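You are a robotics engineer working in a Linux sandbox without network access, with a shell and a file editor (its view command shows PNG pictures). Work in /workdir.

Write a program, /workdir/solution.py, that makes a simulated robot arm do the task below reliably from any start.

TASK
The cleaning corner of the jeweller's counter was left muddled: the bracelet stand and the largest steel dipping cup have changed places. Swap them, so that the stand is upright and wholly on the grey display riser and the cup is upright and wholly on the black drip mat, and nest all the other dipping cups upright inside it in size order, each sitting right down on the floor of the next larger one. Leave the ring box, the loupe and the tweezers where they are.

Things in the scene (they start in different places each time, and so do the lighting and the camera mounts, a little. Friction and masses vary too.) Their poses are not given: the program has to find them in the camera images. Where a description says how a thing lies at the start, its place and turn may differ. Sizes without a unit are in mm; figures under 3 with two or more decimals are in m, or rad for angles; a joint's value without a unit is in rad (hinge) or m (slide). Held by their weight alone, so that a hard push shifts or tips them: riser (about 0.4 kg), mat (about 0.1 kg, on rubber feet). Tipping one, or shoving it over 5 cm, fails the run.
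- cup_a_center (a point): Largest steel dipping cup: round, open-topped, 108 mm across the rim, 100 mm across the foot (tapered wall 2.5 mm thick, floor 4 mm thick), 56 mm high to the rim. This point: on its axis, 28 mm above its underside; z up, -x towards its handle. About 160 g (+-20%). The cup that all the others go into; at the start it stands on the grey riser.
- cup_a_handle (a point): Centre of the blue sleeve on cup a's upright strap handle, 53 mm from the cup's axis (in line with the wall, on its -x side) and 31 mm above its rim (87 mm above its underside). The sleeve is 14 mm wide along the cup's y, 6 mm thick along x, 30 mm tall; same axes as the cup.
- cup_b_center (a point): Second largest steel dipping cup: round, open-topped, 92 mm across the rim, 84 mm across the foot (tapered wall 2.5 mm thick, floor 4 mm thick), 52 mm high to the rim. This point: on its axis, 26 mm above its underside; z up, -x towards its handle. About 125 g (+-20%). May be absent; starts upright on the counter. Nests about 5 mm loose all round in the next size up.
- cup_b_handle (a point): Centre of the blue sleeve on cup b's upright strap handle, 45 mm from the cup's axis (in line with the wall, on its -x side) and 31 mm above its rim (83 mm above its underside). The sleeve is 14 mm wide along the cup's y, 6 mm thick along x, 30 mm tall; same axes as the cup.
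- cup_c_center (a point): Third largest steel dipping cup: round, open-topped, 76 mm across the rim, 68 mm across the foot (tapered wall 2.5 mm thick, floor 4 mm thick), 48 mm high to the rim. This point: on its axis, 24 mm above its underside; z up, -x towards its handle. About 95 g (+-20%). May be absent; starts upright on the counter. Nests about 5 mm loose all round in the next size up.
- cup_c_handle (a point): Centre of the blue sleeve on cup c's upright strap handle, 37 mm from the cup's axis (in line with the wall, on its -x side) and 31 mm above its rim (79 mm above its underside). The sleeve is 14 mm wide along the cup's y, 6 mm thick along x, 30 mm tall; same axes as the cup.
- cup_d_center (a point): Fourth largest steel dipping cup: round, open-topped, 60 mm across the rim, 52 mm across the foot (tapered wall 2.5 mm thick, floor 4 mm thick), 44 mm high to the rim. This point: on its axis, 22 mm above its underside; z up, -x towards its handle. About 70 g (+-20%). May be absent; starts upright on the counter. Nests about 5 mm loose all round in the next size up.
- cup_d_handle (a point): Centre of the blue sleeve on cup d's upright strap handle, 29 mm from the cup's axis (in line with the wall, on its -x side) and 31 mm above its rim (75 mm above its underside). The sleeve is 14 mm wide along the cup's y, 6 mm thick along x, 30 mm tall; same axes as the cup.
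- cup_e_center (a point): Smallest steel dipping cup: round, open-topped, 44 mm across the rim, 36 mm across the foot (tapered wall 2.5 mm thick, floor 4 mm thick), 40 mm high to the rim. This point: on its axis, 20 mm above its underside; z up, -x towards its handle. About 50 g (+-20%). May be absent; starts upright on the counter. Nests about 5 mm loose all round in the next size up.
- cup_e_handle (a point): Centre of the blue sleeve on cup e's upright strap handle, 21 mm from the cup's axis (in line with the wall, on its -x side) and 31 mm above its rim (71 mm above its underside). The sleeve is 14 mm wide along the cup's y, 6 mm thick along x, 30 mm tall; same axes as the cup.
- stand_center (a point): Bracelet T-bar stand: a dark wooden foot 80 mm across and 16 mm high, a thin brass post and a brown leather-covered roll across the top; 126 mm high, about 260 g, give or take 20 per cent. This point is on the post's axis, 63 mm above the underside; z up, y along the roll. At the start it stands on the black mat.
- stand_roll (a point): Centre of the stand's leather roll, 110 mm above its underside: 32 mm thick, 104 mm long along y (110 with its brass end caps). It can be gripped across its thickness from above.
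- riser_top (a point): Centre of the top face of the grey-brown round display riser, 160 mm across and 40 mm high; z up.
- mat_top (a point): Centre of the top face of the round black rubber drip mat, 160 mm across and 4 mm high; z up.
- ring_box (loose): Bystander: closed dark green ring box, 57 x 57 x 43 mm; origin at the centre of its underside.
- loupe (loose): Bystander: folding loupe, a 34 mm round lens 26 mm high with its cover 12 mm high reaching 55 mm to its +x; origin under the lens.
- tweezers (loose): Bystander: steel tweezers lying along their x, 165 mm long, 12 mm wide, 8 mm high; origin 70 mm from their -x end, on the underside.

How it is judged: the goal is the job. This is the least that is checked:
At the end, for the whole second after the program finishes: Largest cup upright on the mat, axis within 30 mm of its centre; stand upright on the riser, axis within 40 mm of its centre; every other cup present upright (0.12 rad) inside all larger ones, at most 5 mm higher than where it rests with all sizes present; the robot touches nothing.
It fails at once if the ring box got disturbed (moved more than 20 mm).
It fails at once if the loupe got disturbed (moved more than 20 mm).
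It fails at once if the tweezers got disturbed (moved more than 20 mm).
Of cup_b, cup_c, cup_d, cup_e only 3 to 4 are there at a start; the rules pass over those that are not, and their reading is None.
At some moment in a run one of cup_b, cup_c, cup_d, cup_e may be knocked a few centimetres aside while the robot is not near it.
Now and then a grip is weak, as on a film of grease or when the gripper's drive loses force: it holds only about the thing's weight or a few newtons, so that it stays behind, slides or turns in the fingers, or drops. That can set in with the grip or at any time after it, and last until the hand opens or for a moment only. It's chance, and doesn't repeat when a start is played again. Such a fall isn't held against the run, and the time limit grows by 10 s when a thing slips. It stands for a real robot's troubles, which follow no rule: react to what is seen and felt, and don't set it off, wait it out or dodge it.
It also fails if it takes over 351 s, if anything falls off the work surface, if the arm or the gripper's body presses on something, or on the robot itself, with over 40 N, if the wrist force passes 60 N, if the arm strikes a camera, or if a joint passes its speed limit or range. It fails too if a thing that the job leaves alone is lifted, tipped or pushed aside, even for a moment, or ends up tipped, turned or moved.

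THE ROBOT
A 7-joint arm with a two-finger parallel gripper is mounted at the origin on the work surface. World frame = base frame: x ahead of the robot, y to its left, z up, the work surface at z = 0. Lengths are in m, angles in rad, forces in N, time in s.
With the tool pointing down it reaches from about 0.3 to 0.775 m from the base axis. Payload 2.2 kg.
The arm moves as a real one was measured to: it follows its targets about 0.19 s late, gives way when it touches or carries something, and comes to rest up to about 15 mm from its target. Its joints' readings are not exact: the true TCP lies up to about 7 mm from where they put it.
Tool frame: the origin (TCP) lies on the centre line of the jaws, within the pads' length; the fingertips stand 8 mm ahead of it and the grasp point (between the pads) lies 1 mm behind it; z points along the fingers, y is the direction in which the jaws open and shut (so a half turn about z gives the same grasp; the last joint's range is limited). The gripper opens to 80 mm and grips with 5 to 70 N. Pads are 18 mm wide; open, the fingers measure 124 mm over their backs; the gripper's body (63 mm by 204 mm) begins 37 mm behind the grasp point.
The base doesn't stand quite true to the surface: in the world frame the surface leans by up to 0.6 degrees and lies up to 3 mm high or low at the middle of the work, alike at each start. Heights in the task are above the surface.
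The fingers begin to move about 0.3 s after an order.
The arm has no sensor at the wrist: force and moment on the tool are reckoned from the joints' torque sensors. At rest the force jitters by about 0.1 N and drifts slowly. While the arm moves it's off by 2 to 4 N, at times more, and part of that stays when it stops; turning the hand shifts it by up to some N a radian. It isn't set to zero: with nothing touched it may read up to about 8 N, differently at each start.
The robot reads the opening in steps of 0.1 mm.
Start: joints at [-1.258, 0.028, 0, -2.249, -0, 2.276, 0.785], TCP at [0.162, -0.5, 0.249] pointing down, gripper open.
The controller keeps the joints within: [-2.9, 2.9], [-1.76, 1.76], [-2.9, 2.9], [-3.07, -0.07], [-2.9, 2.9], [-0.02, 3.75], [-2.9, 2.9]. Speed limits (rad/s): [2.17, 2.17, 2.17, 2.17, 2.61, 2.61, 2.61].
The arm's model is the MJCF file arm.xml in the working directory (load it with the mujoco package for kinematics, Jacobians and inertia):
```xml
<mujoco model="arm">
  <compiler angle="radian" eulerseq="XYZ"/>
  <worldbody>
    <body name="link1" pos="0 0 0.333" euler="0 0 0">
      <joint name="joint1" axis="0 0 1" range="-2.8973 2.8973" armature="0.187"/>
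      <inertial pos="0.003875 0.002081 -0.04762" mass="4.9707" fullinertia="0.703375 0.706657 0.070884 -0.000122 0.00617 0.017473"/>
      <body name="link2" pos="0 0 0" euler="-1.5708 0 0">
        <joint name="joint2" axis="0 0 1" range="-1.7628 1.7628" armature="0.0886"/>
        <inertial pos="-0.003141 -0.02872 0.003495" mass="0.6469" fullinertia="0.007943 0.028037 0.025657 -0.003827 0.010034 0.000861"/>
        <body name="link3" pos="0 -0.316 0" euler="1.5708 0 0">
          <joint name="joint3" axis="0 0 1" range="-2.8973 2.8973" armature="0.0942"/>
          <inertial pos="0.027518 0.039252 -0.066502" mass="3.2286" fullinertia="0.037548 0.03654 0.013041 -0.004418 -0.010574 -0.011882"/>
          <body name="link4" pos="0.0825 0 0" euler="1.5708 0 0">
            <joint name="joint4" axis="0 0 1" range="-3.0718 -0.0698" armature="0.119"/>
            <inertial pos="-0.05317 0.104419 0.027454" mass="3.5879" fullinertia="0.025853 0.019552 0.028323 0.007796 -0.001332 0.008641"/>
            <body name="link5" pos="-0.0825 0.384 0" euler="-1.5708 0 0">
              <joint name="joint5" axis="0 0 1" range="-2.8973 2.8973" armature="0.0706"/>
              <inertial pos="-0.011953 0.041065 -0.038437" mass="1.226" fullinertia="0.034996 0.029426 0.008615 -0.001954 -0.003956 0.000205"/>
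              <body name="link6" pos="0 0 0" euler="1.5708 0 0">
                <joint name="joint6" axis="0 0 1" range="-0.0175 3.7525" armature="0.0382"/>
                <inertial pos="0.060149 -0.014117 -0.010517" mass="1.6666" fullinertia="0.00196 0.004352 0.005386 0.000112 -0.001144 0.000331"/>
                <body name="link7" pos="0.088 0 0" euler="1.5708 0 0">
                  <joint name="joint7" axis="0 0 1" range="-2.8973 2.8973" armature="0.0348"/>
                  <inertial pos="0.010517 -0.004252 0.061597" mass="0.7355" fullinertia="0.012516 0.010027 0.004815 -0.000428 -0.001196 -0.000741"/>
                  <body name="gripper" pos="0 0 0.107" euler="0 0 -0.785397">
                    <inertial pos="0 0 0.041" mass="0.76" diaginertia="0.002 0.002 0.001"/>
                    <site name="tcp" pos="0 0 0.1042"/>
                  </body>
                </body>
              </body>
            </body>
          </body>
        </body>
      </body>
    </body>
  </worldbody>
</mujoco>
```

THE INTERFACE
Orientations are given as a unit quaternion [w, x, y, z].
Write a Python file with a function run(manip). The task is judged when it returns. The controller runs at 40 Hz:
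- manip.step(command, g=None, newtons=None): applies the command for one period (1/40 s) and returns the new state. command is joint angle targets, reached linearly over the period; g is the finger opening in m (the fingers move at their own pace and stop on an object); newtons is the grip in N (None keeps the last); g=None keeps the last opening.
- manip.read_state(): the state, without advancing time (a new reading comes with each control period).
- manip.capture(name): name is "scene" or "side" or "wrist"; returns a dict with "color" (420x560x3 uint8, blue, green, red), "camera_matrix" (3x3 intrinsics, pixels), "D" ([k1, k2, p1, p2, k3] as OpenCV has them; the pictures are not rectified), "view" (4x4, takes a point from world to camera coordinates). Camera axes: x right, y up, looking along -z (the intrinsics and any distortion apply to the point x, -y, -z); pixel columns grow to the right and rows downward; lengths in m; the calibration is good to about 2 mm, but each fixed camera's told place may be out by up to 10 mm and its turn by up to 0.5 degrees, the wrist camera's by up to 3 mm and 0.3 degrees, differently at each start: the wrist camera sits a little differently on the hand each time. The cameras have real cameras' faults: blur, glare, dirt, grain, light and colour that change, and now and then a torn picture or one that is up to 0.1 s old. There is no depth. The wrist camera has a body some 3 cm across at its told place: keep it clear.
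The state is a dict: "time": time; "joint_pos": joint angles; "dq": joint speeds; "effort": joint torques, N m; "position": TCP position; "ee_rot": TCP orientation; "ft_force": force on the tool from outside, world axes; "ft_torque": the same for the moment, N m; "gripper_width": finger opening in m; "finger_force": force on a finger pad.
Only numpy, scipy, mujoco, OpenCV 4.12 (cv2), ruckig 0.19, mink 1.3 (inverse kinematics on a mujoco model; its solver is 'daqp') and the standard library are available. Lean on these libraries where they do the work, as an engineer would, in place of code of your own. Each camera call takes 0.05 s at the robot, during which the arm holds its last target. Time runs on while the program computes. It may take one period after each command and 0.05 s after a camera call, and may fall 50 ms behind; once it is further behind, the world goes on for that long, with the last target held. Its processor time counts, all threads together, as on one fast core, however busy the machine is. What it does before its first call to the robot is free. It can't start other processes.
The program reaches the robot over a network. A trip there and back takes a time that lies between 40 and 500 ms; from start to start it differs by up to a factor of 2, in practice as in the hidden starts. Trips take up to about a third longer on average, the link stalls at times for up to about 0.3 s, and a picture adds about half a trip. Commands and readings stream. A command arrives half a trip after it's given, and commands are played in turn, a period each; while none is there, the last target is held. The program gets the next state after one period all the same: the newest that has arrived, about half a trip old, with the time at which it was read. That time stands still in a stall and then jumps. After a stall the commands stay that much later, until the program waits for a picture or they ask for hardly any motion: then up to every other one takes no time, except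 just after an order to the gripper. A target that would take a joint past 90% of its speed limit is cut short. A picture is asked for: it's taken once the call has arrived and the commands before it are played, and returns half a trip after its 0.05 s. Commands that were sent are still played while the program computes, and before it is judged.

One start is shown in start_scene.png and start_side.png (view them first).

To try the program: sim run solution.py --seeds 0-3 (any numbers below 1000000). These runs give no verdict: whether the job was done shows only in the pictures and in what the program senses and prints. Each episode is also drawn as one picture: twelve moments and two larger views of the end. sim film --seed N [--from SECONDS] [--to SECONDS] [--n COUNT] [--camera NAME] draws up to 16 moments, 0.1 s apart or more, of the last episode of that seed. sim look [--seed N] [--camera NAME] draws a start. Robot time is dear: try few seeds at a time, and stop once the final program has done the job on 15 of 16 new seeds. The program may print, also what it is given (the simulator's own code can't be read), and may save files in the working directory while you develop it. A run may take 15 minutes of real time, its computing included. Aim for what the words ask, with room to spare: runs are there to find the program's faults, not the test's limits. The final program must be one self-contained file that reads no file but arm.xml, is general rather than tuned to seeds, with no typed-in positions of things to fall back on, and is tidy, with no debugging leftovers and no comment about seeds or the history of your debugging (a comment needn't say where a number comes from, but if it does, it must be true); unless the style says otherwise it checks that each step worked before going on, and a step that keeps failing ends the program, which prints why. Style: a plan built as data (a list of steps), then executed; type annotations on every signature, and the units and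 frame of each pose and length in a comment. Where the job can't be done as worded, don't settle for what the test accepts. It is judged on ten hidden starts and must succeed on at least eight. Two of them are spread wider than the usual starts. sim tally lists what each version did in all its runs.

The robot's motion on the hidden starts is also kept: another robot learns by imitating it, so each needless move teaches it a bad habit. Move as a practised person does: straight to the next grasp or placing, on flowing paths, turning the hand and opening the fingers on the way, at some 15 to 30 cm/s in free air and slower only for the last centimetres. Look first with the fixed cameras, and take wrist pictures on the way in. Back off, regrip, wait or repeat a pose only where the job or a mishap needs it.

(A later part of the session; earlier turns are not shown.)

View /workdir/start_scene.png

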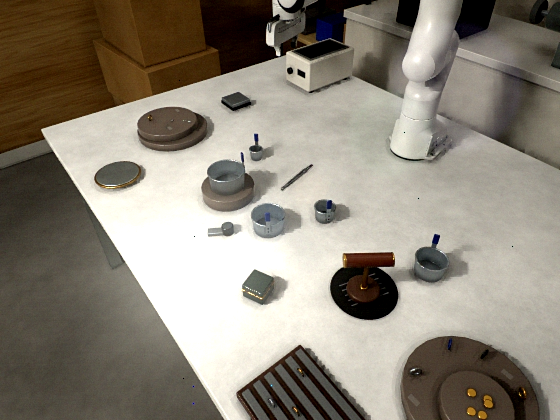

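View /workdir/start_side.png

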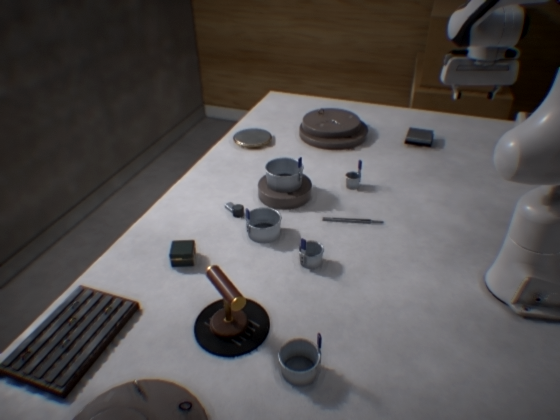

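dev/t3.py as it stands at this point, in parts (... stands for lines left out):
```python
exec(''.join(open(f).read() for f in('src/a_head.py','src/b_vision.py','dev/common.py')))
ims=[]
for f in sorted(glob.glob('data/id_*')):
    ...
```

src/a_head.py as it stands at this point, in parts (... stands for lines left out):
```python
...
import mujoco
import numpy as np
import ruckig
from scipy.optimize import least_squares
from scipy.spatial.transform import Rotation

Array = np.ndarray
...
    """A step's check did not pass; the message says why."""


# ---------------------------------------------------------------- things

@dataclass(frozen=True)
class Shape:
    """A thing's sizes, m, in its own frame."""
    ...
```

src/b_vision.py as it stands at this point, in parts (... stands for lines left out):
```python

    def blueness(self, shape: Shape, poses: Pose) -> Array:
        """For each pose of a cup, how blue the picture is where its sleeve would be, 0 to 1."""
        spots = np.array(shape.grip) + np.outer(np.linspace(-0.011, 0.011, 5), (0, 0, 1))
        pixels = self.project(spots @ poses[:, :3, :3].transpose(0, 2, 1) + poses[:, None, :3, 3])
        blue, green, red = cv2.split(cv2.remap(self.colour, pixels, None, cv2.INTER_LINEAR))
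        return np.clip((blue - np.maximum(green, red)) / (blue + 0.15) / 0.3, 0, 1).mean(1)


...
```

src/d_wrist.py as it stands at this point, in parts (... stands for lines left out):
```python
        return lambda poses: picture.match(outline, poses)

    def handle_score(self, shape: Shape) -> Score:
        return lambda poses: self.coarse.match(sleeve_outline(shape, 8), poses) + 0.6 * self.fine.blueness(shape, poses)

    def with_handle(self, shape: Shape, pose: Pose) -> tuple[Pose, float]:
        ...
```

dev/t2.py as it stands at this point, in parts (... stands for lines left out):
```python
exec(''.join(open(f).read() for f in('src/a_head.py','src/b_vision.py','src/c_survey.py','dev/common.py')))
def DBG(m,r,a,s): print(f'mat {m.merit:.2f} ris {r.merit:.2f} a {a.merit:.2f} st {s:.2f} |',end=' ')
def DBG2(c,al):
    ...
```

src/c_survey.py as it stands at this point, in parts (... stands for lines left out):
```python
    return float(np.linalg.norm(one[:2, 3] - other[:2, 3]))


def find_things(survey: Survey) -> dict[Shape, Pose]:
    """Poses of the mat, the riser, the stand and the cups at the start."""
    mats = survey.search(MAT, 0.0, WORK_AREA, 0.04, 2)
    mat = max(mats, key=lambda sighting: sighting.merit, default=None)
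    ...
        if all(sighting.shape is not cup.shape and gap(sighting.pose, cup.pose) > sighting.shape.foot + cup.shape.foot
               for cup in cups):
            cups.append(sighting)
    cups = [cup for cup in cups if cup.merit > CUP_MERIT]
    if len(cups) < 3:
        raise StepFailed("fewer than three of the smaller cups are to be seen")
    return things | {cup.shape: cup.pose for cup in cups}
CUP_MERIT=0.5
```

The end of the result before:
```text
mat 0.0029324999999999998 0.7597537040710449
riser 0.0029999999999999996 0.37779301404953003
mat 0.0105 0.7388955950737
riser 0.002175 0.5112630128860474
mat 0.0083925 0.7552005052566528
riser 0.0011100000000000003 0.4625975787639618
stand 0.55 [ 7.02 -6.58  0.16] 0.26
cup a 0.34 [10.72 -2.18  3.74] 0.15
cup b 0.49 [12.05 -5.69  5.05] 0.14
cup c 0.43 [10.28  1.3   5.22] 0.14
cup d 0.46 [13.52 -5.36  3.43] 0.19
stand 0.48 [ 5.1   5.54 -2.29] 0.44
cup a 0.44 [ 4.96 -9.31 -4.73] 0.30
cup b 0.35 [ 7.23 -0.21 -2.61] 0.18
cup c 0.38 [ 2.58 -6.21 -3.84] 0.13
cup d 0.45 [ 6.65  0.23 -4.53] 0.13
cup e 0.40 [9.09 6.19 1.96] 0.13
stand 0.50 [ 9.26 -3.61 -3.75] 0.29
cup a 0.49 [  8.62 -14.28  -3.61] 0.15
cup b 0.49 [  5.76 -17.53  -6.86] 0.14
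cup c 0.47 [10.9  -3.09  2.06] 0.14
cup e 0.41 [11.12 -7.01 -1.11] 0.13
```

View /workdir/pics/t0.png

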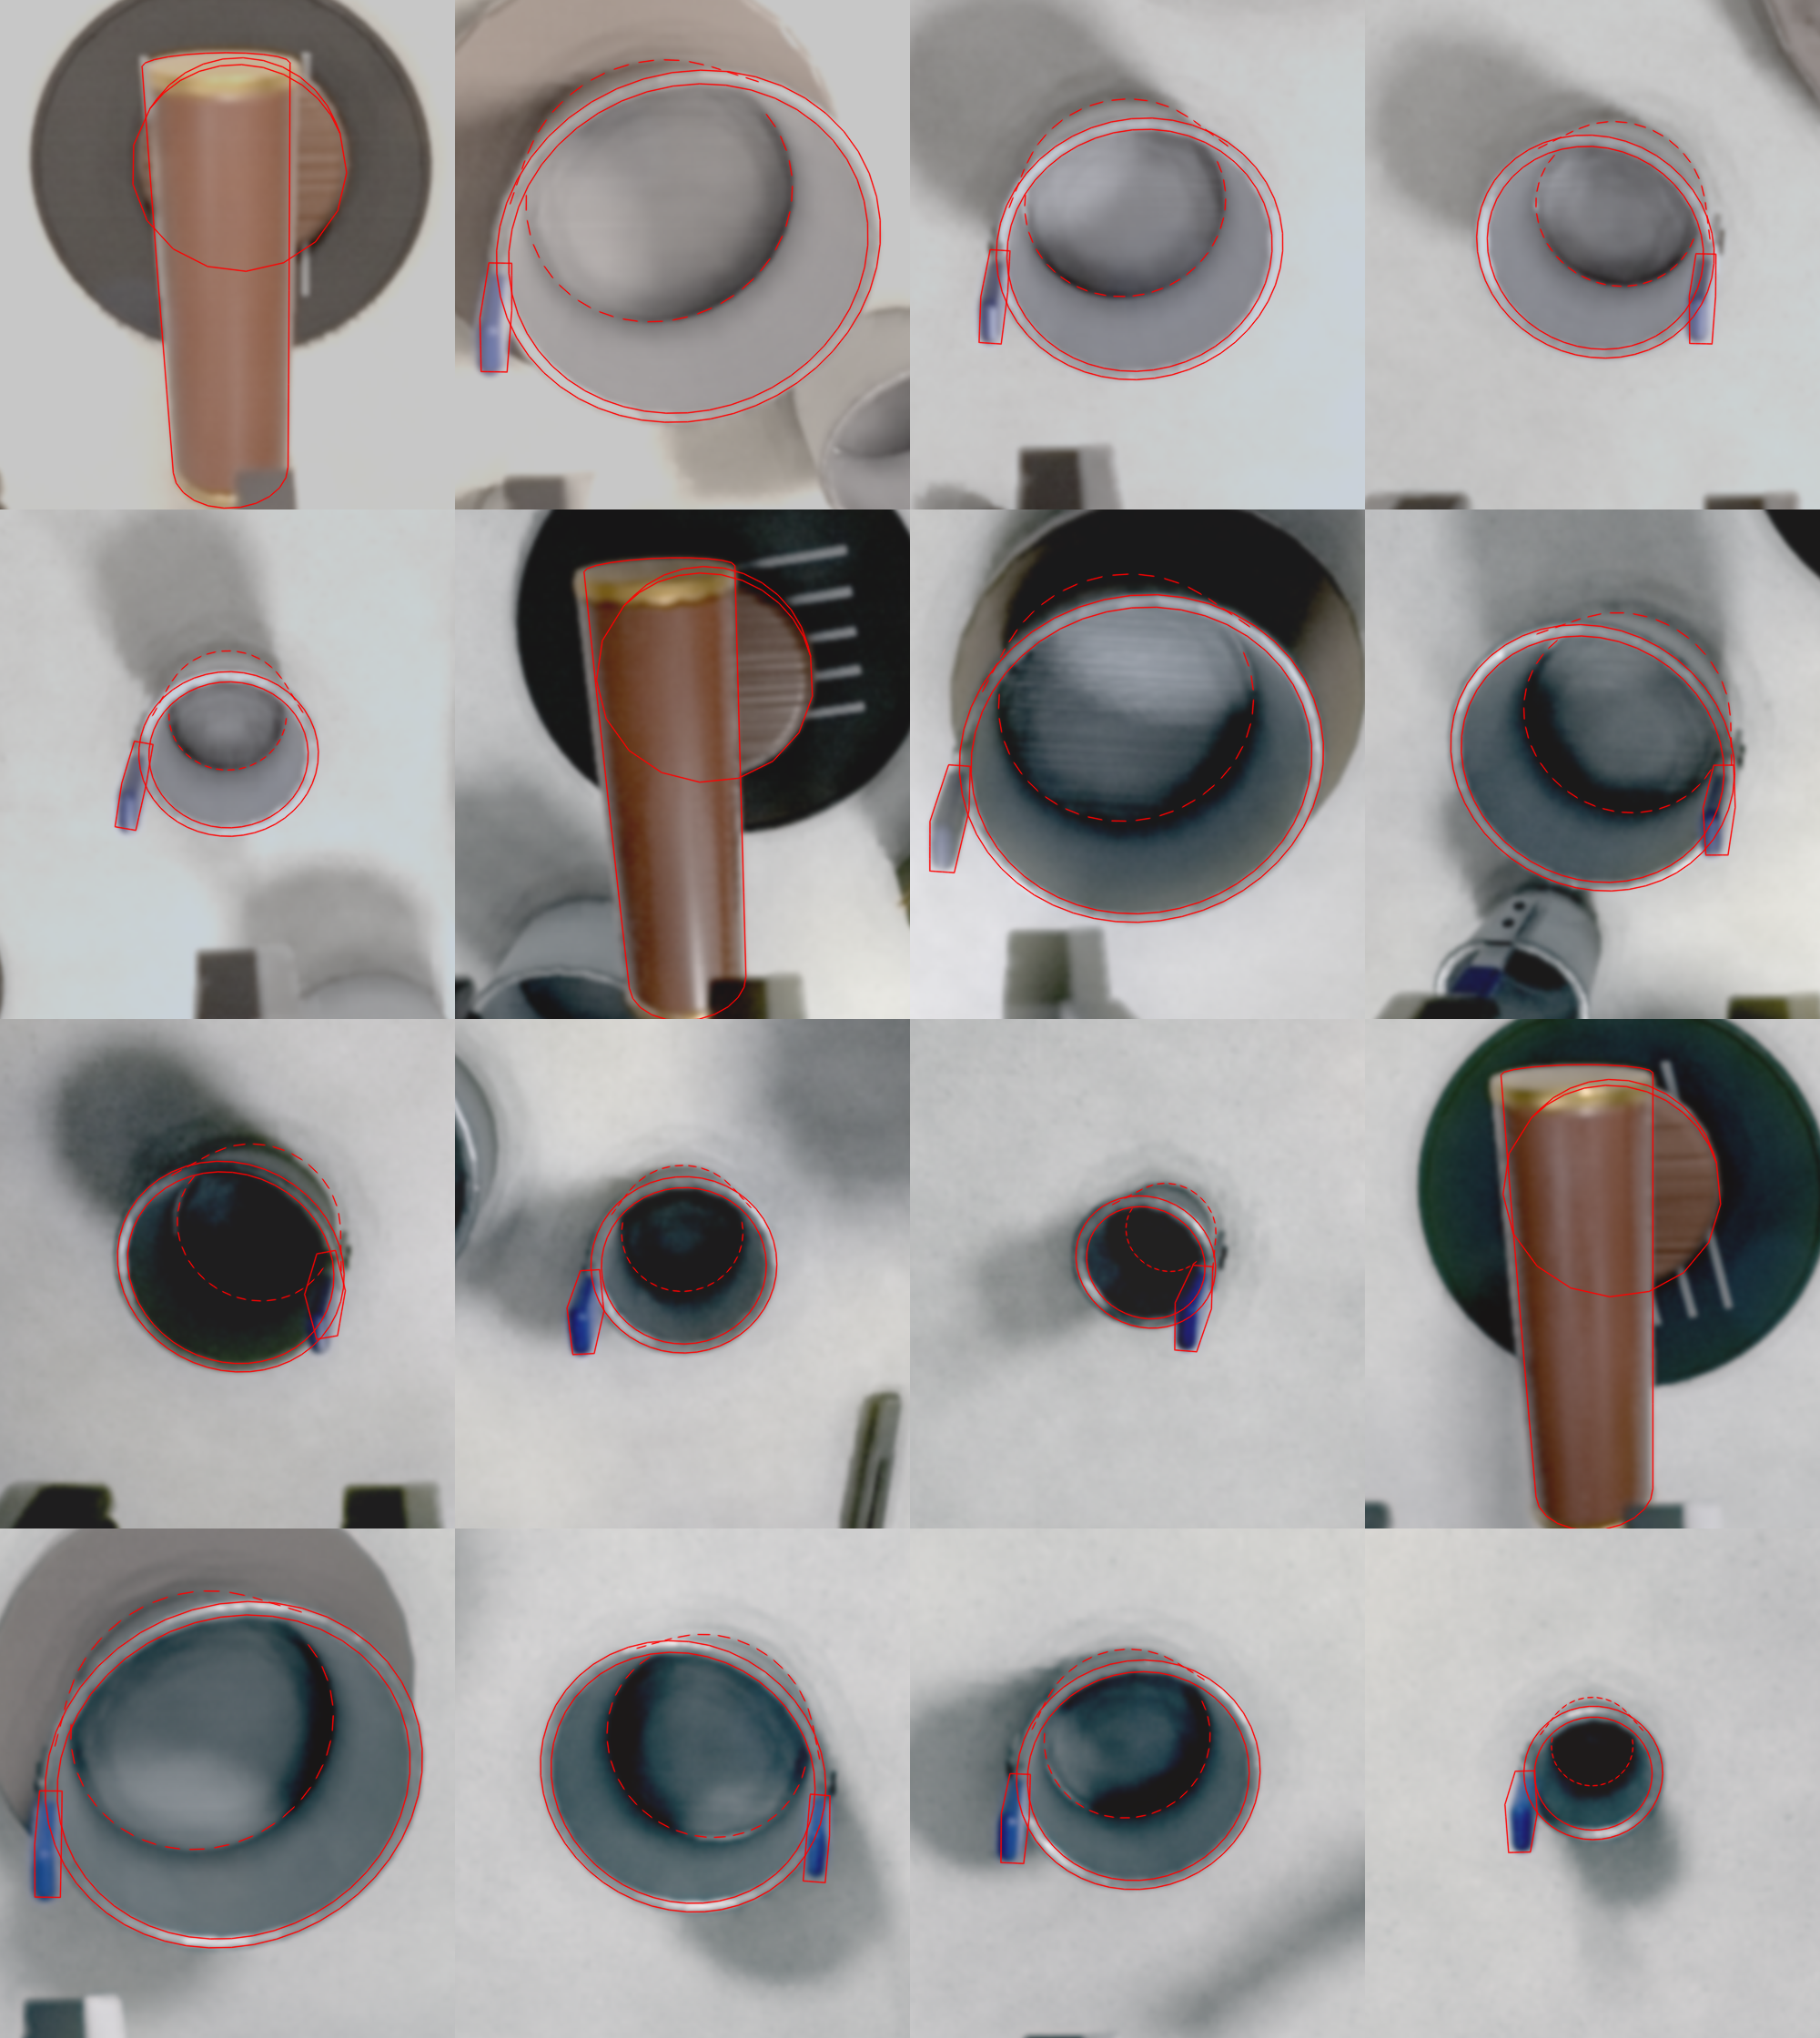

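```bash
cd /workdir; python3 - <<'E'
import re
def sub(f,*pairs):
    s=open(f).read()
    for a,b in zip(pairs[::2],pairs[1::2]):
        assert a in s,(f,a);s=s.replace(a,b)
    open(f,'w').write(s)
sub('src/a_head.py','''

# ---------------------------------------------------------------- things''','''

class WeakGrip(StepFailed):
    """The fingers still hold the load, but with too little force."""


# ---------------------------------------------------------------- things''',"from scipy.optimize import least_squares\n","")
sub('src/b_vision.py',"np.array(shape.grip) + np.outer(np.linspace(-0.011, 0.011, 5), (0, 0, 1))","shape.grip + lattice((0, 0.004, 0.012), (1, 0.004, 0.006))",
 "/ (blue + 0.15) / 0.3, 0, 1)","/ (blue + 0.15) / 0.35, 0, 1)")
sub('src/d_wrist.py',"self.coarse.match(sleeve_outline(shape, 8), poses) + 0.6 * self.fine.blueness(shape, poses)","0.7 * self.coarse.match(sleeve_outline(shape, 8), poses) + self.fine.blueness(shape, poses)")
sub('src/e_arm.py',"speed_up: float = 0.9, slow_down: float = 0.7","speed_up: float = 0.8, slow_down: float = 0.5","[speed], [4.0]","[speed], [3.0]",
"    top = max(start[2], goal[2], lowest[~leaving & ~arriving].max(initial=0.0))","    top = max(start[2], goal[2], lowest[~leaving & ~arriving].max(initial=0.0) + ROUNDING)",
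"WRIST_RANGE = 2.8 ","ROUNDING = 0.015    # m, by which a path runs above its floor, to round its corners\nWRIST_RANGE = 2.8 ",
"        self.trimming = True\n","        self.trimming = False\n",
"        rate = 0.08 / (1 + (np.abs(self.state[\"dq\"]).max() / 0.25) ** 4)\n        self.trim = np.clip(self.trim + rate *","        self.trim = np.clip(self.trim + 0.06 *",
'''"""Compares the tool with the nearest of the hands sent a link's delay ago; the slower it moves,
        the more is learnt."""''','''"""Compares the tool with the nearest of the hands that were sent a link's delay ago."""''',
'''    def capture(''','''    def rebase(self) -> None:
        """Takes the pose in which the arm has come to rest as the start of the next path."""
        self.solver.update(self.state["joint_pos"])
        self.posture_task.set_target(self.state["joint_pos"])
        self.hand = hand_of(self.measured())
        self.sent.extend([np.concatenate([self.hand, self.trim])] * self.sent.maxlen)

    def capture(''',"        self.sent.extend([self.sent[-1]] * 12)\n","")
sub('src/c_survey.py','''def find_things(survey: Survey) -> dict[Shape, Pose]:
    """Poses of the mat, the riser, the stand and the cups at the start."""''','''def find_things(survey: Survey) -> tuple[dict[Shape, Pose], set[Shape]]:
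    """Poses of the mat, the riser, the stand and the cups at the start; and a fourth small cup, if it is in doubt."""''',
'''    cups = [cup for cup in cups if cup.merit > CUP_MERIT]
    if len(cups) < 3:
        raise StepFailed("fewer than three of the smaller cups are to be seen")
    return things | {cup.shape: cup.pose for cup in cups}
CUP_MERIT=0.5
''','''    DBG('survey',[(c.shape.name,round(float(c.merit),2)) for c in cups])
    cups = [cup for cup in cups if cup.merit > 0.42]
    if len(cups) < 3:
        raise StepFailed("fewer than three of the smaller cups are to be seen")
    return things | {cup.shape: cup.pose for cup in cups}, {cup.shape for cup in cups[3:] if cup.merit < 0.6}
''')
E
cat > src/f_job.py <<'E'


# ---------------------------------------------------------------- the job

WEIGHTS = dict(zip(CUPS + (STAND,), (1.6, 1.2, 0.9, 0.7, 0.5, 2.6)))   # N
MARGIN = 0.012        # m, the least height above things on the way
LOW_THINGS = 0.043    # m, the height of the tallest thing that is left alone
HOVER = 0.08          # m above a grasp, from where the wrist camera looks at it
SEEN = 0.25           # the least merit of a wrist fit that is believed
ATTEMPTS = 5


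@dataclass(frozen=True)
class Step:
    """Put a thing on the mat or the riser, into a cup, or (onto is None) on a free spot of the counter."""
    thing: Shape
    onto: Shape | None
    inspect: bool = False   # look at the result, since no later step will

    @property
    def nests(self) -> bool:
        return self.onto is not None and self.onto.is_cup

    def __str__(self) -> str:
        return f"{self.thing.name} to {self.onto.name if self.onto else 'counter'}"


def make_plan(things: Iterable[Shape]) -> list[Step]:
    """The stand waits on the counter until last, where it is not in the hand's way."""
    largest, *others = [cup for cup in CUPS if cup in things]
    return [Step(STAND, None),
            Step(largest, MAT),
            *[Step(cup, largest, inspect=cup is others[-1]) for cup in others],
            Step(STAND, RISER, inspect=True)]


def grasps(shape: Shape, pose: Pose) -> list[Array]:
    """The two hands, half a turn apart, that grip a thing across its sleeve or roll."""
    spot = np.subtract(shape.grip, (0, 0, 0.003))
    return [hand_of(pose @ upright(spot, yaw) @ FLIP) for yaw in (np.pi / 2, -np.pi / 2)]


def raised(hand: Array, rise: float) -> Array:
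    return hand + (0, 0, rise, 0, 0, 0)


def breadth(shape: Shape) -> float:
    """How far a thing reaches out from its axis, m."""
    return ROLL_HALF if shape is STAND else shape.rim


class Job:
    """Carries out steps and keeps track of where the things are."""

    def __init__(self, manip: Any) -> None:
        self.survey = Survey()
        self.arm = Arm(manip)
        self.mounts = calibrate_wrist(self.arm.capture("wrist"), self.arm.measured(), self.arm.state["gripper_width"])
        self.poses: dict[Shape, Pose] = {}   # of everything but the load
        self.doubtful: set[Shape] = set()    # cups that may not be there at all
        self.nested: list[Shape] = []        # the cups that are in place, largest first
        self.clearance = np.zeros(len(CELLS))   # m, round each cell at the start
        self.level = 0.0                     # the counter's height by the arm's readings, m
        self.load: Shape | None = None
        self.in_hand = np.eye(4)             # the load's pose in the tool frame
        self.origin = np.eye(4)              # where the load stood
        self.grip_was_weak = False

    # ---- seeing

    def take_survey(self) -> None:
        self.survey.load([self.arm.capture(camera) for camera in FIXED_CAMERAS])

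    def find_things(self) -> None:
        for attempt in range(ATTEMPTS):
            self.take_survey()
            try:
                self.poses, self.doubtful = find_things(self.survey)
                break
            except StepFailed:
                if attempt == ATTEMPTS - 1:
                    raise
        self.clearance = self.survey.clearance()

    def look(self) -> WristView:
        """A wrist picture, taken as the arm catches up with its last target."""
        self.arm.hold(0.15)
        view = WristView(self.arm.capture("wrist"), self.mounts, self.arm.state["gripper_width"])
        self.arm.rebase()
        return view

    def measure_support(self, view: WristView, support: Shape) -> None:
        """Refines the pose of the mat or the riser, and with it the height of what has not been touched yet."""
        pose, merit = view.support(support, self.poses[support])
        DBG('support',view,support,pose,merit,self.poses[support])
        if merit > SEEN:
            level = pose[2, 3] if not self.level else (self.level + pose[2, 3]) / 2
            for shape in self.poses.keys() - {MAT, *self.nested}:
                self.poses[shape] = upright((0, 0, level - self.level)) @ self.poses[shape]
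            self.poses[support], self.level = pose, level

    def measure(self, shape: Shape) -> bool:
        """Goes above a thing and measures its pose with the wrist camera; says whether it is there."""
        self.travel(raised(self.easiest(grasps(shape, self.poses[shape]), 0.3), HOVER), shape.thickness + 0.03)
        for _ in range(2):
            view = self.look()
            for support in (MAT, RISER):
                if gap(self.poses[shape], self.poses[support]) < 0.05 and not self.nested:
                    self.measure_support(view, support)
            for radius in (0.025, 0.09):
                pose, merit = view.standing(shape, self.poses[shape], radius)
                DBG('pick',view,shape,pose,merit,self.poses[shape])
                if merit > SEEN + 0.05:
                    break
            if merit > SEEN:
                self.poses[shape] = pose
                self.doubtful.discard(shape)
                return True
        return False

    def is_done(self, step: Step) -> bool:
        """Whether the thing is seen upright where the step wants it."""
        if not self.measure(step.thing):
            return False
        offset = self.poses[step.thing][:3, 3] - self.seat(step)
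        DBG('done?',offset)
        return np.linalg.norm(offset[:2]) < (0.009 if step.nests else 0.02) and abs(offset[2]) < 0.01

    def find_again(self, shape: Shape) -> None:
        """Looks for a thing that has been lost, with the arm out of the way if need be."""
        for attempt in range(2):
            if attempt:
                self.travel(self.aside(), 0.04)
            self.take_survey()
            area = WORK_AREA & around(self.poses[shape], 0.35)
            for other, pose in self.poses.items():
                if other not in (shape, MAT):
                    area &= ~around(pose, other.foot + shape.foot - 0.015)
            fits = []
            for z, cells in ((0.0, area), (RISER.height, around(self.poses[RISER], RISER.foot))):
                if shape is STAND:
                    pose, merit = self.survey.search_stand(z, cells)
                    fits.append((pose, 2 * merit))
                else:
                    fits += [(cup.pose, cup.merit) for cup in self.survey.search_cups(shape, z, cells, 0.02, 4)]
            pose, merit = max(fits, key=lambda fit: fit[1], default=(None, 0.0))
            DBG('again',merit,pose[:3,3] if pose is not None else None)
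            if merit > 0.52:
                self.poses[shape] = upright((0, 0, self.level)) @ pose
                return
        raise StepFailed(f"the {shape.name} is not to be seen")

    # ---- free space

    def floor(self, hands: Array, fingers: bool = True) -> Array:
        """The lowest TCP height at which each hand, with its load, clears everything."""
        discs = [((0.0, y), 0.045, -0.038) for y in (-0.07, 0.0, 0.07)]   # tool x, y; radius; reach below the TCP
        discs.append((self.mounts[0][:2, 3], 0.03, -0.06))
        if fingers:
            discs.append(((0.0, 0.0), 0.035, 0.008))
        if self.load:
            points = apply(self.in_hand, np.concatenate(hull_points(self.load)))
            discs.append((self.in_hand[:2, 3], breadth(self.load), points[:, 2].max()))
        cos, sin = np.cos(hands[:, 3]), np.sin(hands[:, 3])
        lowest = np.zeros(len(hands))
        for (x, y), radius, below in discs:
            centres = hands[:, :2] + np.stack([cos * x + sin * y, sin * x - cos * y], 1)
            top = np.full(len(hands), self.level + LOW_THINGS)
            for shape, pose in self.poses.items():
                may_be_knocked = shape.is_cup and shape is not CUPS[0] and shape not in self.nested
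                beyond = np.linalg.norm(centres - pose[:2, 3], axis=1) - radius - breadth(shape) - 0.015
                slope = 0.7 if may_be_knocked else 2.0
                top = np.maximum(top, pose[2, 3] + shape.top - slope * np.maximum(0, beyond - 0.035 * may_be_knocked))
            lowest = np.maximum(lowest, top + below + MARGIN)
        return lowest

    def free_spot(self, via: Sequence[Pose], elbow_room: float) -> Array:
        """The clear place for the load on the counter (m, world) that is the least detour between the poses.
        It keeps `elbow_room` from the other things where it can."""
        def distance(pose: Pose) -> Array:
            return np.linalg.norm(CELLS[:, :2] - pose[:2, 3], axis=1)

        rooms = np.array([distance(pose) - breadth(shape) - self.load.rim for shape, pose in self.poses.items()])
        usable = ((self.clearance > self.load.rim + 0.02) & (rooms.min(0) > 0.025)
                  & (CELL_RADII > 0.35) & (CELL_RADII < 0.7) & (CELLS[:, 0] > 0.15))
        if not usable.any():
            raise StepFailed("there is no free spot on the counter")
        cost = sum(map(distance, via)) + 15 * np.maximum(0, elbow_room - rooms).sum(0)
        return CELLS[np.where(usable, cost, np.inf).argmin()] + (0, 0, self.level)

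    def aside(self) -> Array:
        """A hand that leaves the fixed cameras a clear view of the counter."""
        return np.array([0.25, -0.3, 0.35, self.arm.hand[3] + wrist_angle(self.arm.hand) - np.pi / 4 - 0.876, 0, 0])

    def finger_room(self, hands: Array) -> Array:
        """How far the opened fingers stay from the nested cups' handles at each hand, m."""
        room = np.full(len(hands), 1.0)
        cos, sin = np.cos(hands[:, 3:4]), np.sin(hands[:, 3:4])
        for cup in self.nested:
            dx, dy = np.moveaxis(apply(self.poses[cup], CORNERS * SLEEVE + cup.grip)[:, :2] - hands[:, None, :2], -1, 0)
            outside = np.maximum(np.abs(cos * dx + sin * dy) - 0.0105, np.abs(sin * dx - cos * dy) - 0.028)
            room = np.minimum(room, outside.min(1))
        return room

    # ---- feeling

    def grip_is_weak(self) -> bool:
        return self.arm.state["finger_force"] < 0.4 * self.arm.grip

    def let_go(self, pose: Pose) -> None:
        """Notes that the load has left the hand and is thought to be at the pose."""
        self.poses[self.load], self.load, self.arm.payload = pose, None, 0.0

    def check_load(self) -> None:
        """Objects when the load has left the fingers."""
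        if self.load is None:
            return
        self.grip_was_weak |= self.grip_is_weak()
        if self.arm.state["gripper_width"] < 0.55 * self.load.thickness:
            name, pose = self.load.name, self.arm.measured() @ self.in_hand
            self.let_go(self.origin if gap(pose, self.origin) < 0.01 else upright((*pose[:2, 3], self.level), yaw_of(pose)))
            raise StepFailed(f"the {name} slipped out of the fingers")

    def check_grip(self) -> None:
        """Objects when the load is gone or about to go."""
        self.check_load()
        if self.load and self.grip_is_weak():
            raise WeakGrip(f"the grip on the {self.load.name} went weak")

    def contact_guard(self) -> Guard:
        """A guard for a descent: it objects when the load is lost or the hand is pushed up."""
        lifts: list[float] = []

        def guard() -> None:
            self.check_load()
            lifts.append(self.arm.state["ft_force"][2])
            if len(lifts) > 12 and min(lifts[-3:]) - np.median(lifts[:-6]) > 10.0:
                raise StepFailed("the hand met something on its way down")
        return guard

    # ---- moving

    def travel(self, goal: Array, opening: float | None = None, guard: Guard | None = None) -> None:
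        """Goes to the goal, or as near above it as is safe, setting the fingers once they are clear."""
        goal = raised(goal, max(0.0, self.floor(goal[None])[0] + ROUNDING - goal[2]))
        path = plan_path(self.arm.hand, goal, self.floor)
        clear = int(np.argmax(path[:, 2] >= self.floor(path)))
        self.arm.trimming = False
        self.arm.follow(path, guard, {clear: lambda: setattr(self.arm, "opening", opening or self.arm.opening)})

    def descend(self, goal: Array, speed: float, close: bool = False) -> None:
        """Goes down to the goal. The fingers are told to close early, so that they start as it arrives."""
        path = plan_path(self.arm.hand, goal,
                         lambda hands: np.minimum(self.floor(hands), self.arm.hand[2] - ROUNDING), speed)
        events = {12: lambda: setattr(self.arm, "trimming", True),
                  len(path) - 5: lambda: setattr(self.arm, "opening", 0.0 if close else self.arm.opening)}
        try:
            self.arm.follow(path, self.contact_guard(), events)
        finally:
            self.arm.trimming = False

    def easiest(self, hands: Sequence[Array], spare: float) -> Array:
        """The hand that takes the least turn, of those that leave the last joint `spare` rad."""
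        return min(hands, key=lambda hand: abs(wrist_angle(hand) - wrist_angle(self.arm.hand))
                   + 100 * max(0.0, abs(wrist_angle(hand)) + spare - WRIST_RANGE))

    def pick(self, shape: Shape) -> None:
        """Grips a thing that has just been measured."""
        hand = self.easiest(grasps(shape, self.poses[shape]), 0.0)
        hand[2] += np.clip(self.floor(hand[None], fingers=False)[0] - hand[2], 0.0, 0.009)
        self.descend(hand, 0.15, close=True)
        self.arm.hold(2.0, lambda: self.arm.state["finger_force"] > 0.5 * self.arm.grip
                      or self.arm.state["gripper_width"] < 0.001)
        if abs(self.arm.state["gripper_width"] - shape.thickness) > 0.003:
            raise StepFailed(f"the fingers did not close on the {shape.name}")
        self.origin = self.poses.pop(shape)
        in_hand = np.linalg.inv(self.arm.measured()) @ self.origin
        spot = apply(in_hand, shape.grip) * (1, 0, 1)   # the jaws centre and square it
        self.in_hand = FLIP @ upright(apply(FLIP, spot), -np.sign(in_hand[1, 0]) * np.pi / 2) @ upright(np.negative(shape.grip))
        self.load, self.arm.payload, self.grip_was_weak = shape, WEIGHTS[shape], False

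    def seat(self, step: Step) -> Array:
        """Where the underside of the step's thing belongs, m, world. In a cup, that is a little away from its handle."""
        if step.nests:
            return apply(self.poses[self.nested[-1]], (0.0007, 0, CUP_FLOOR))
        return apply(self.poses[step.onto], (0, 0, step.onto.height))

    def placing_hand(self, seat: Array, room: float = 0.0) -> Array:
        """The hand that stands the load on the seat with the least turn, keeping the fingers `room`
        from the nested cups' handles."""
        yaws = yaw_of(hand_pose(self.arm.hand) @ self.in_hand) + np.arange(-60, 60) * np.pi / 60
        hands = np.array([hand_of(pose) for pose in upright(seat, yaws) @ np.linalg.inv(self.in_hand)])
        wrist = wrist_angle(hands)
        cost = np.abs(wrist - wrist_angle(self.arm.hand)) + 100 * np.maximum(0, np.abs(wrist) - WRIST_RANGE + 0.1)
        return hands[(cost + 500 * np.maximum(0, room - self.finger_room(hands))).argmin()]

    def set_down(self, hand: Array, speed: float) -> None:
        """Lowers the load until it stands, which it should at the hand, and opens the fingers."""
        shape = self.load
        self.descend(raised(hand, -0.003), speed)
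        self.arm.hold(1.0, lambda: self.arm.state["position"][2] < hand[2] + 0.005)
        self.check_load()
        if self.arm.state["position"][2] > hand[2] + 0.01:
            raise StepFailed(f"the {shape.name} does not go right down")
        self.arm.opening = shape.thickness + (0.016 if shape.is_cup else 0.03)
        self.arm.hold(0.2)
        pose, meant = self.arm.measured() @ self.in_hand, hand_pose(hand) @ self.in_hand
        DBG('set',pose[:3,3]-meant[:3,3],tilt_of(pose))
        self.let_go(upright((*pose[:2, 3], meant[2, 3]), yaw_of(pose)))
        if not self.arm.hold(2.0, lambda: self.arm.state["gripper_width"] > shape.thickness + 0.003):
            raise StepFailed("the fingers do not open")

    def put_aside(self) -> None:
        """Stands the load on the nearest clear place, which may be where it came from."""
        here = hand_pose(self.arm.hand) @ self.in_hand
        spot = upright(self.free_spot([here], 0.0))
        if gap(here, self.origin) < gap(here, spot):
            spot = self.origin
        hand = self.placing_hand(spot[:3, 3])
        if gap(here, spot) > 0.04:
            self.travel(hand, guard=self.check_load)
        self.set_down(hand, 0.2)

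    def place(self, step: Step) -> None:
        shape = step.thing
        seat = self.seat(step) if step.onto else self.free_spot([self.origin, self.poses[RISER]], 0.13)
        hover = raised(self.placing_hand(seat, 0.012 * step.nests), 0.05)

        def guard() -> None:
            nearly_there = np.linalg.norm(self.arm.hand[:2] - hover[:2]) < 0.04
            self.check_load() if nearly_there else self.check_grip()

        self.travel(hover, guard=guard)
        view = self.look()
        self.check_load()
        pose, merit = view.held(shape, view.hand @ self.in_hand)
        DBG('held',view,shape,pose,merit,view.hand @ self.in_hand)
        if merit > SEEN:
            self.in_hand = np.linalg.inv(view.hand) @ pose
        if tilt_of(FLIP @ self.in_hand) > 0.25:
            raise WeakGrip(f"the {shape.name} has turned in the fingers")
        if step.nests:
            view.hide_thing(shape, view.hand @ self.in_hand)
            for cup, (pose, merit) in view.nest({cup: self.poses[cup] for cup in self.nested}).items():
                DBG('nest',view,cup,pose,merit,self.poses[cup])
                if merit > 0.15:
                    self.poses[cup] = pose
            seat = self.seat(step)
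        self.set_down(self.placing_hand(seat, 0.008 * step.nests), 0.09 if step.nests else 0.12)

    # ---- steps

    def attempt(self, step: Step, mishap: bool) -> None:
        """One try at a step, from wherever a mishap has left things."""
        shape = step.thing
        if self.load is None:
            if not self.measure(shape):
                if shape in self.doubtful:
                    del self.poses[shape]
                    return
                self.find_again(shape)
                raise StepFailed(f"the {shape.name} was not where it had been seen")
            self.pick(shape)
        try:
            self.place(step)
        except WeakGrip:
            self.put_aside()
            raise
        if step.onto and (step.inspect or self.grip_was_weak) and not self.is_done(step):
            raise StepFailed(f"the {shape.name} is not standing where it was put")

    def carry_out(self, step: Step) -> None:
        for attempt in range(ATTEMPTS):
            try:
                self.attempt(step, attempt > 0)
                if step.thing.is_cup and step.thing in self.poses:
                    self.nested.append(step.thing)
                return
            except StepFailed as failure:
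                print(f"{step}: {failure}.")
                DBG('fail')
                if self.load is None:
                    self.arm.opening = step.thing.thickness + 0.016
        raise StepFailed(f"{step} failed {ATTEMPTS} times")


def run(manip: Any) -> None:
    job = Job(manip)
    try:
        job.find_things()
        for step in make_plan(job.poses):
            job.carry_out(step)
        print("Done.")
    except StepFailed as failure:
        print(f"Stopped: {failure}.")
E
dev/go.sh 0,2,3,4
```

```text
seed 0: ran (71.11 s, 2.57 s of it while the program computed)
  peaks (forces smoothed over 0.04 s; joint_speed as a share of its limit): {'wrist_N': 9.47, 'joint_speed': 0.57}
  printed:
    2.4 survey [('cup b', 0.84), ('cup d', 0.81), ('cup c', 0.66), ('cup e', 0.18)]
    5.9 #3 support mat m0.78 d(9.8,13.8,-3.9) r(0.000,0.000,0.000) z3.9
    6.0 #3 pick stand m0.50 d(2.0,9.9,0.3) r(-0.000,-0.000,-0.010) z7.6
    10.9 #4 held stand m0.38 d(3.4,-0.1,-2.8) r(0.001,0.006,-0.000) z76.2
    12.4 set [ 0.001  -0.0004  0.0008] 0.0002
    16.1 #5 support riser m0.39 d(2.9,12.3,-1.5) r(0.000,0.000,0.000) z5.4
    16.1 #5 pick cup a m0.41 d(3.4,12.5,-3.7) r(-0.000,-0.000,0.012) z48.4
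    21.2 #6 held cup a m0.44 d(-0.1,-0.7,2.1) r(0.008,-0.008,0.000) z67.1
    22.6 set [-0.0006  0.0013  0.0003] 0.0048
    26.0 #7 pick cup b m0.51 d(-12.3,3.8,-3.6) r(0.000,-0.000,0.082) z8.2
    30.9 #8 held cup b m0.42 d(-1.8,-1.4,1.8) r(0.012,-0.016,0.000) z133.7
    30.9 #8 nest cup a m0.52 d(-3.1,-1.4,-0.0) r(0.000,0.000,0.000) z7.9
    33.2 set [ 0.0015 -0.0005  0.0011] 0.003
    37.7 #9 pick cup c m0.47 d(-0.7,10.1,-5.3) r(0.000,0.000,-0.018) z10.1
    43.8 #10 held cup c m0.41 d(2.1,-1.2,-1.5) r(0.009,0.021,-0.000) z136.7
    43.8 #10 nest cup a m0.60 d(1.6,-0.0,-0.0) r(0.000,0.000,0.000) z7.9
    43.8 #10 nest cup b m0.58 d(-0.8,0.3,0.0) r(0.000,0.000,0.000) z11.9
    46.0 set [0.0017 0.0001 0.0013] 0.0029
    49.0 #11 pick cup d m0.42 d(13.3,-3.0,-2.0) r(0.000,-0.000,0.032) z6.6
    53.6 #12 held cup d m0.43 d(1.1,-0.6,-0.9) r(0.005,0.013,-0.000) z136.2
    53.6 #12 nest cup a m0.53 d(0.5,-1.1,-0.0) r(0.000,0.000,0.000) z7.9
    53.6 #12 nest cup b m0.47 d(-4.5,-1.5,-0.0) r(0.000,0.000,0.000) z11.9
    53.6 #12 nest cup c m0.36 d(2.0,-2.7,-0.0) r(0.000,0.000,0.000) z15.9
    55.7 set [ 0.0015 -0.0003  0.0027] 0.003
    57.8 #13 pick cup d m0.37 d(1.9,-0.6,-2.6) r(-0.001,-0.000,0.112) z22.5
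    57.8 done? [ 0.0035 -0.0006  0.0026]
    60.0 #14 pick stand m0.63 d(-0.0,2.2,0.5) r(-0.000,-0.000,0.008) z4.1
    65.3 #15 held stand m0.40 d(1.2,-1.9,-1.0) r(0.009,-0.002,-0.000) z94.1
    66.8 set [ 0.0014 -0.0015  0.0044] 0.0042
    68.9 #16 pick stand m0.58 d(-1.8,1.1,-1.7) r(-0.000,-0.000,0.003) z47.1
    68.9 done? [ 0.0015 -0.0036  0.0017]
    Done.
    TAG 4297777
seed 2: ran (80.91 s, 3.63 s of it while the program computed)
  peaks (forces smoothed over 0.04 s; joint_speed as a share of its limit): {'wrist_N': 9.96, 'joint_speed': 0.53}
  printed:
    2.3 survey [('cup e', 0.91), ('cup b', 0.84), ('cup d', 0.83), ('cup c', 0.35)]
    5.9 #3 support mat m0.75 d(10.6,18.8,-5.9) r(0.000,0.000,0.000) z5.9
    6.0 #3 pick stand m0.52 d(8.8,21.4,0.7) r(0.000,-0.000,0.040) z9.2
    11.1 #4 held stand m0.41 d(1.5,-3.0,-2.3) r(0.015,0.013,-0.000) z74.6
    12.5 set [0.0017 0.     0.0013] 0.0047
    15.5 #5 support riser m0.40 d(-1.7,7.6,1.3) r(0.000,0.000,0.000) z4.6
    15.6 #5 pick cup a m0.50 d(-2.5,9.3,-3.0) r(-0.000,-0.000,0.002) z48.2
    18.9 set [ 0.0015 -0.0018 -0.0016] 0.0027
    cup a to mat: the grip on the cup a went weak.
    19.3 fail
    21.1 #6 support riser m0.44 d(-0.0,0.2,-0.4) r(0.000,0.000,0.000) z4.9
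    21.1 #6 pick cup a m0.50 d(0.1,1.2,-0.4) r(-0.000,-0.000,0.022) z48.4
    26.3 #7 held cup a m0.43 d(-0.6,-1.2,-0.5) r(0.005,0.013,-0.000) z72.3
    27.7 set [0.0006 0.0017 0.0007] 0.0024
    30.6 #8 pick cup b m0.41 d(-21.0,15.8,0.4) r(-0.000,-0.000,-0.098) z4.7
    34.1 set [ 0.0013 -0.0008 -0.0021] 0.001
    cup b to cup a: the grip on the cup b went weak.
    34.6 fail
    36.1 #9 pick cup b m0.42 d(-4.1,1.4,0.7) r(-0.000,0.000,-0.038) z4.0
    41.0 #10 held cup b m0.34 d(0.0,-0.7,0.2) r(0.008,0.013,-0.000) z137.0
    41.0 #10 nest cup a m0.49 d(-2.5,1.1,-0.0) r(0.000,0.000,0.000) z9.8
    43.1 set [ 0.0008 -0.0007  0.0005] 0.0026
    46.1 #11 pick cup d m0.42 d(-12.0,8.6,-1.4) r(0.001,-0.000,0.342) z6.5
    51.0 #12 held cup d m0.41 d(6.4,-0.7,-1.6) r(0.014,-0.031,0.000) z138.7
    51.0 #12 nest cup a m0.51 d(0.4,0.9,0.0) r(0.000,0.000,0.000) z9.8
    51.0 #12 nest cup b m0.39 d(-0.3,2.5,0.0) r(0.000,0.000,0.000) z13.8
    53.2 set [ 0.0015 -0.0005  0.0015] 0.0038
    57.6 #13 pick cup e m0.42 d(-5.5,-37.9,-1.9) r(0.001,-0.000,-0.118) z7.1
    64.0 #14 held cup e m0.37 d(-0.4,-1.4,-1.9) r(0.023,-0.006,-0.000) z139.2
    64.0 #14 nest cup a m0.57 d(0.8,-0.6,0.0) r(0.000,0.000,0.000) z9.8
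    64.0 #14 nest cup b m0.49 d(0.4,-0.7,-0.0) r(0.000,0.000,0.000) z13.8
    64.0 #14 nest cup d m0.41 d(1.4,1.2,0.0) r(0.000,0.000,0.000) z17.8
    66.1 set [0.002  0.001  0.0004] 0.0031
    68.0 #15 pick cup e m0.31 d(1.9,0.8,-1.9) r(-0.001,0.000,0.092) z23.8
    68.0 done? [ 0.003  -0.0008  0.0019]
    70.8 #16 pick stand m0.60 d(0.7,0.9,5.0) r(0.000,0.000,-0.020) z0.1
    75.5 #17 held stand m0.27 d(11.5,5.1,-0.9) r(-0.052,0.113,-0.000) z91.8
    76.9 set [-0.0001 -0.0027  0.0016] 0.0038
    78.9 #18 pick stand m0.55 d(-6.7,-2.2,-1.7) r(0.001,0.001,0.130) z46.7
    78.9 done? [-0.0071 -0.0022  0.0017]
    Done.
    TAG 4479540
seed 3: ran (80.04 s, 2.48 s of it while the program computed)
  peaks (forces smoothed over 0.04 s; joint_speed as a share of its limit): {'wrist_N': 12.09, 'joint_speed': 0.58}
  printed:
    1.8 survey [('cup b', 0.96), ('cup e', 0.88), ('cup c', 0.88), ('cup d', 0.84)]
    6.6 #3 support mat m0.75 d(5.4,-4.1,-10.5) r(0.000,0.000,0.000) z10.5
    6.6 #3 pick stand m0.51 d(3.9,-3.4,-0.5) r(0.000,-0.000,0.012) z15.0
    11.7 #4 held stand m0.41 d(0.7,-2.3,-2.2) r(0.018,0.016,0.000) z89.1
    13.2 set [-0.0012  0.0002 -0.0024] 0.0017
    16.3 #5 support riser m0.41 d(2.1,-4.3,7.6) r(0.000,0.000,0.000) z2.9
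    16.4 #5 pick cup a m0.51 d(0.5,-1.5,0.2) r(0.000,0.000,-0.018) z46.5
    22.0 #6 held cup a m0.31 d(-1.1,-0.7,0.3) r(-0.000,-0.002,-0.000) z94.5
    23.5 set [ 0.0006 -0.0021  0.002 ] 0.0016
    25.8 #7 pick cup b m0.47 d(2.8,-6.7,-1.8) r(0.000,-0.000,-0.058) z8.5
    30.2 #8 held cup b m0.41 d(0.1,-1.6,-1.6) r(0.012,-0.001,0.000) z141.6
    30.2 #8 nest cup a m0.58 d(1.9,-1.5,0.0) r(0.000,0.000,0.000) z14.5
    32.3 set [0.0013 0.0013 0.0029] 0.0043
    36.5 #9 pick cup c m0.49 d(-1.5,-5.0,3.1) r(0.000,0.000,0.082) z3.6
    42.2 #10 held cup c m0.36 d(-1.6,-0.6,-1.0) r(0.009,-0.005,-0.000) z141.7
    42.2 #10 nest cup a m0.56 d(1.1,-0.6,0.0) r(0.000,0.000,0.000) z14.5
    42.2 #10 nest cup b m0.53 d(1.4,-1.2,0.0) r(0.000,0.000,0.000) z18.5
    44.3 set [ 0.0011 -0.0006 -0.0008] 0.0008
    48.1 #11 pick cup d m0.44 d(3.0,4.1,-2.5) r(-0.000,-0.000,0.052) z9.2
    52.3 #12 held cup d m0.49 d(-0.0,-0.3,-0.2) r(-0.001,-0.000,-0.000) z142.3
    52.3 #12 nest cup a m0.56 d(-0.1,-2.8,-0.0) r(0.000,0.000,0.000) z14.5
    52.3 #12 nest cup b m0.49 d(-1.6,-2.0,-0.0) r(0.000,0.000,0.000) z18.5
    52.3 #12 nest cup c m0.41 d(-2.6,0.6,-0.0) r(0.000,0.000,0.000) z22.5
    54.3 set [ 0.0025 -0.0005  0.0012] 0.004
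    57.7 #13 pick cup e m0.01 d(3.0,9.2,1.9) r(0.003,0.005,-1.398) z4.9
    57.8 #13 pick cup e m0.40 d(43.4,-58.5,-1.8) r(-0.000,-0.000,0.092) z8.4
    62.8 #14 held cup e m0.39 d(2.3,-0.4,0.2) r(0.014,-0.005,0.000) z141.2
    62.8 #14 nest cup a m0.63 d(0.8,-0.0,0.0) r(0.000,0.000,0.000) z14.5
    62.8 #14 nest cup b m0.48 d(0.8,-0.8,-0.0) r(0.000,0.000,0.000) z18.5
    62.8 #14 nest cup c m0.47 d(1.1,-0.7,-0.0) r(0.000,0.000,0.000) z22.5
    62.8 #14 nest cup d m0.38 d(0.9,1.6,0.0) r(0.000,0.000,0.000) z26.5
    64.8 set [ 0.0028 -0.0011  0.0015] 0.0042
    66.7 #15 pick cup e m0.38 d(0.2,0.7,-1.9) r(0.000,0.001,-0.078) z32.4
    66.7 done? [ 0.0034 -0.0013  0.0019]
    69.6 #16 pick stand m0.63 d(0.8,2.0,1.0) r(0.000,0.000,0.000) z5.7
    74.8 #17 held stand m0.33 d(-0.6,-1.1,-1.8) r(0.006,0.003,0.000) z90.9
    76.1 set [ 0.0006 -0.0005  0.0042] 0.0019
    78.0 #18 pick stand m0.55 d(-6.3,-1.2,4.7) r(0.000,0.000,-0.007) z38.2
    78.0 done? [-0.0032  0.0046 -0.0048]
    Done.
    TAG 4533202
seed 4: ran (69.43 s, 2.02 s of it while the program computed)
  peaks (forces smoothed over 0.04 s; joint_speed as a share of its limit): {'wrist_N': 11.06, 'joint_speed': 0.46}
  printed:
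    1.9 survey [('cup c', 0.94), ('cup d', 0.84), ('cup e', 0.82), ('cup b', 0.28)]
    5.0 #3 support mat m0.74 d(12.2,-7.3,-3.5) r(0.000,0.000,0.000) z3.5
    5.1 #3 pick stand m0.47 d(7.9,-5.5,-1.5) r(0.000,-0.000,0.002) z9.0
    10.7 #4 held stand m0.42 d(0.2,-1.5,-1.3) r(0.010,0.010,-0.000) z70.0
    13.1 set [0.0047 0.0014 0.0061] 0.0136
    16.0 #5 support riser m0.48 d(13.5,5.5,-3.0) r(0.000,0.000,0.000) z6.6
    16.1 #5 pick cup a m0.53 d(13.1,4.5,-4.5) r(-0.000,-0.000,0.032) z49.6
    21.4 #6 held cup a m0.41 d(-0.0,-1.5,0.4) r(0.012,0.014,-0.000) z97.1
    23.1 set [0.0016 0.002  0.0008] 0.001
    26.1 #7 pick cup c m0.47 d(8.4,-3.1,3.8) r(0.000,-0.000,0.022) z1.2
    30.5 #8 held cup c m0.45 d(0.2,-1.6,-1.1) r(0.005,0.005,-0.000) z135.5
    30.5 #8 nest cup a m0.54 d(1.9,2.0,0.0) r(0.000,0.000,0.000) z7.5
    32.7 set [ 0.0013 -0.0024  0.0005] 0.0034
    36.1 #9 pick cup d m0.48 d(-1.8,-16.1,-1.6) r(-0.000,-0.000,0.052) z6.6
    41.1 #10 held cup d m0.43 d(0.3,-1.5,-0.4) r(0.014,-0.018,-0.000) z134.2
    41.1 #10 nest cup a m0.62 d(1.2,-2.3,0.0) r(0.000,0.000,0.000) z7.5
    41.1 #10 nest cup c m0.55 d(1.8,-3.9,0.0) r(0.000,0.000,0.000) z11.5
    43.3 set [ 0.0025 -0.0011  0.0018] 0.0041
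    46.0 #11 pick cup e m0.44 d(-3.4,-13.9,0.9) r(0.001,-0.000,-0.128) z4.1
    50.5 #12 held cup e m0.45 d(-2.5,-0.8,-1.9) r(0.006,-0.008,0.000) z137.0
    50.5 #12 nest cup a m0.61 d(-0.6,0.3,-0.0) r(0.000,0.000,0.000) z7.5
    50.5 #12 nest cup c m0.53 d(0.5,-0.8,-0.0) r(0.000,0.000,0.000) z11.5
    50.5 #12 nest cup d m0.47 d(0.4,-2.2,-0.0) r(0.000,0.000,0.000) z15.5
    52.6 set [ 0.0022 -0.0009  0.0009] 0.0036
    54.6 #13 pick cup e m0.43 d(1.4,-2.8,0.3) r(0.011,-0.018,-2.838) z19.1
    54.6 done? [ 0.0046 -0.0029 -0.0003]
    57.8 #14 pick stand m0.62 d(-1.6,1.5,-1.8) r(0.000,0.000,-0.008) z6.9
    62.7 #15 held stand m0.30 d(2.2,1.4,-2.4) r(-0.021,0.021,-0.001) z93.9
    65.0 set [ 0.002  -0.001   0.0055] 0.0055
    67.1 #16 pick stand m0.50 d(0.2,-0.7,-3.2) r(-0.000,0.000,0.015) z49.9
    67.1 done? [ 0.0021 -0.0003  0.0032]
    Done.
    TAG 4065032
seed 0 drawn, picture: /workdir/pics/film_35_0.png
seed 2 drawn, picture: /workdir/pics/film_35_2.png
seed 3 drawn, picture: /workdir/pics/film_35_3.png
seed 4 drawn, picture: /workdir/pics/film_35_4.png
4 run
```

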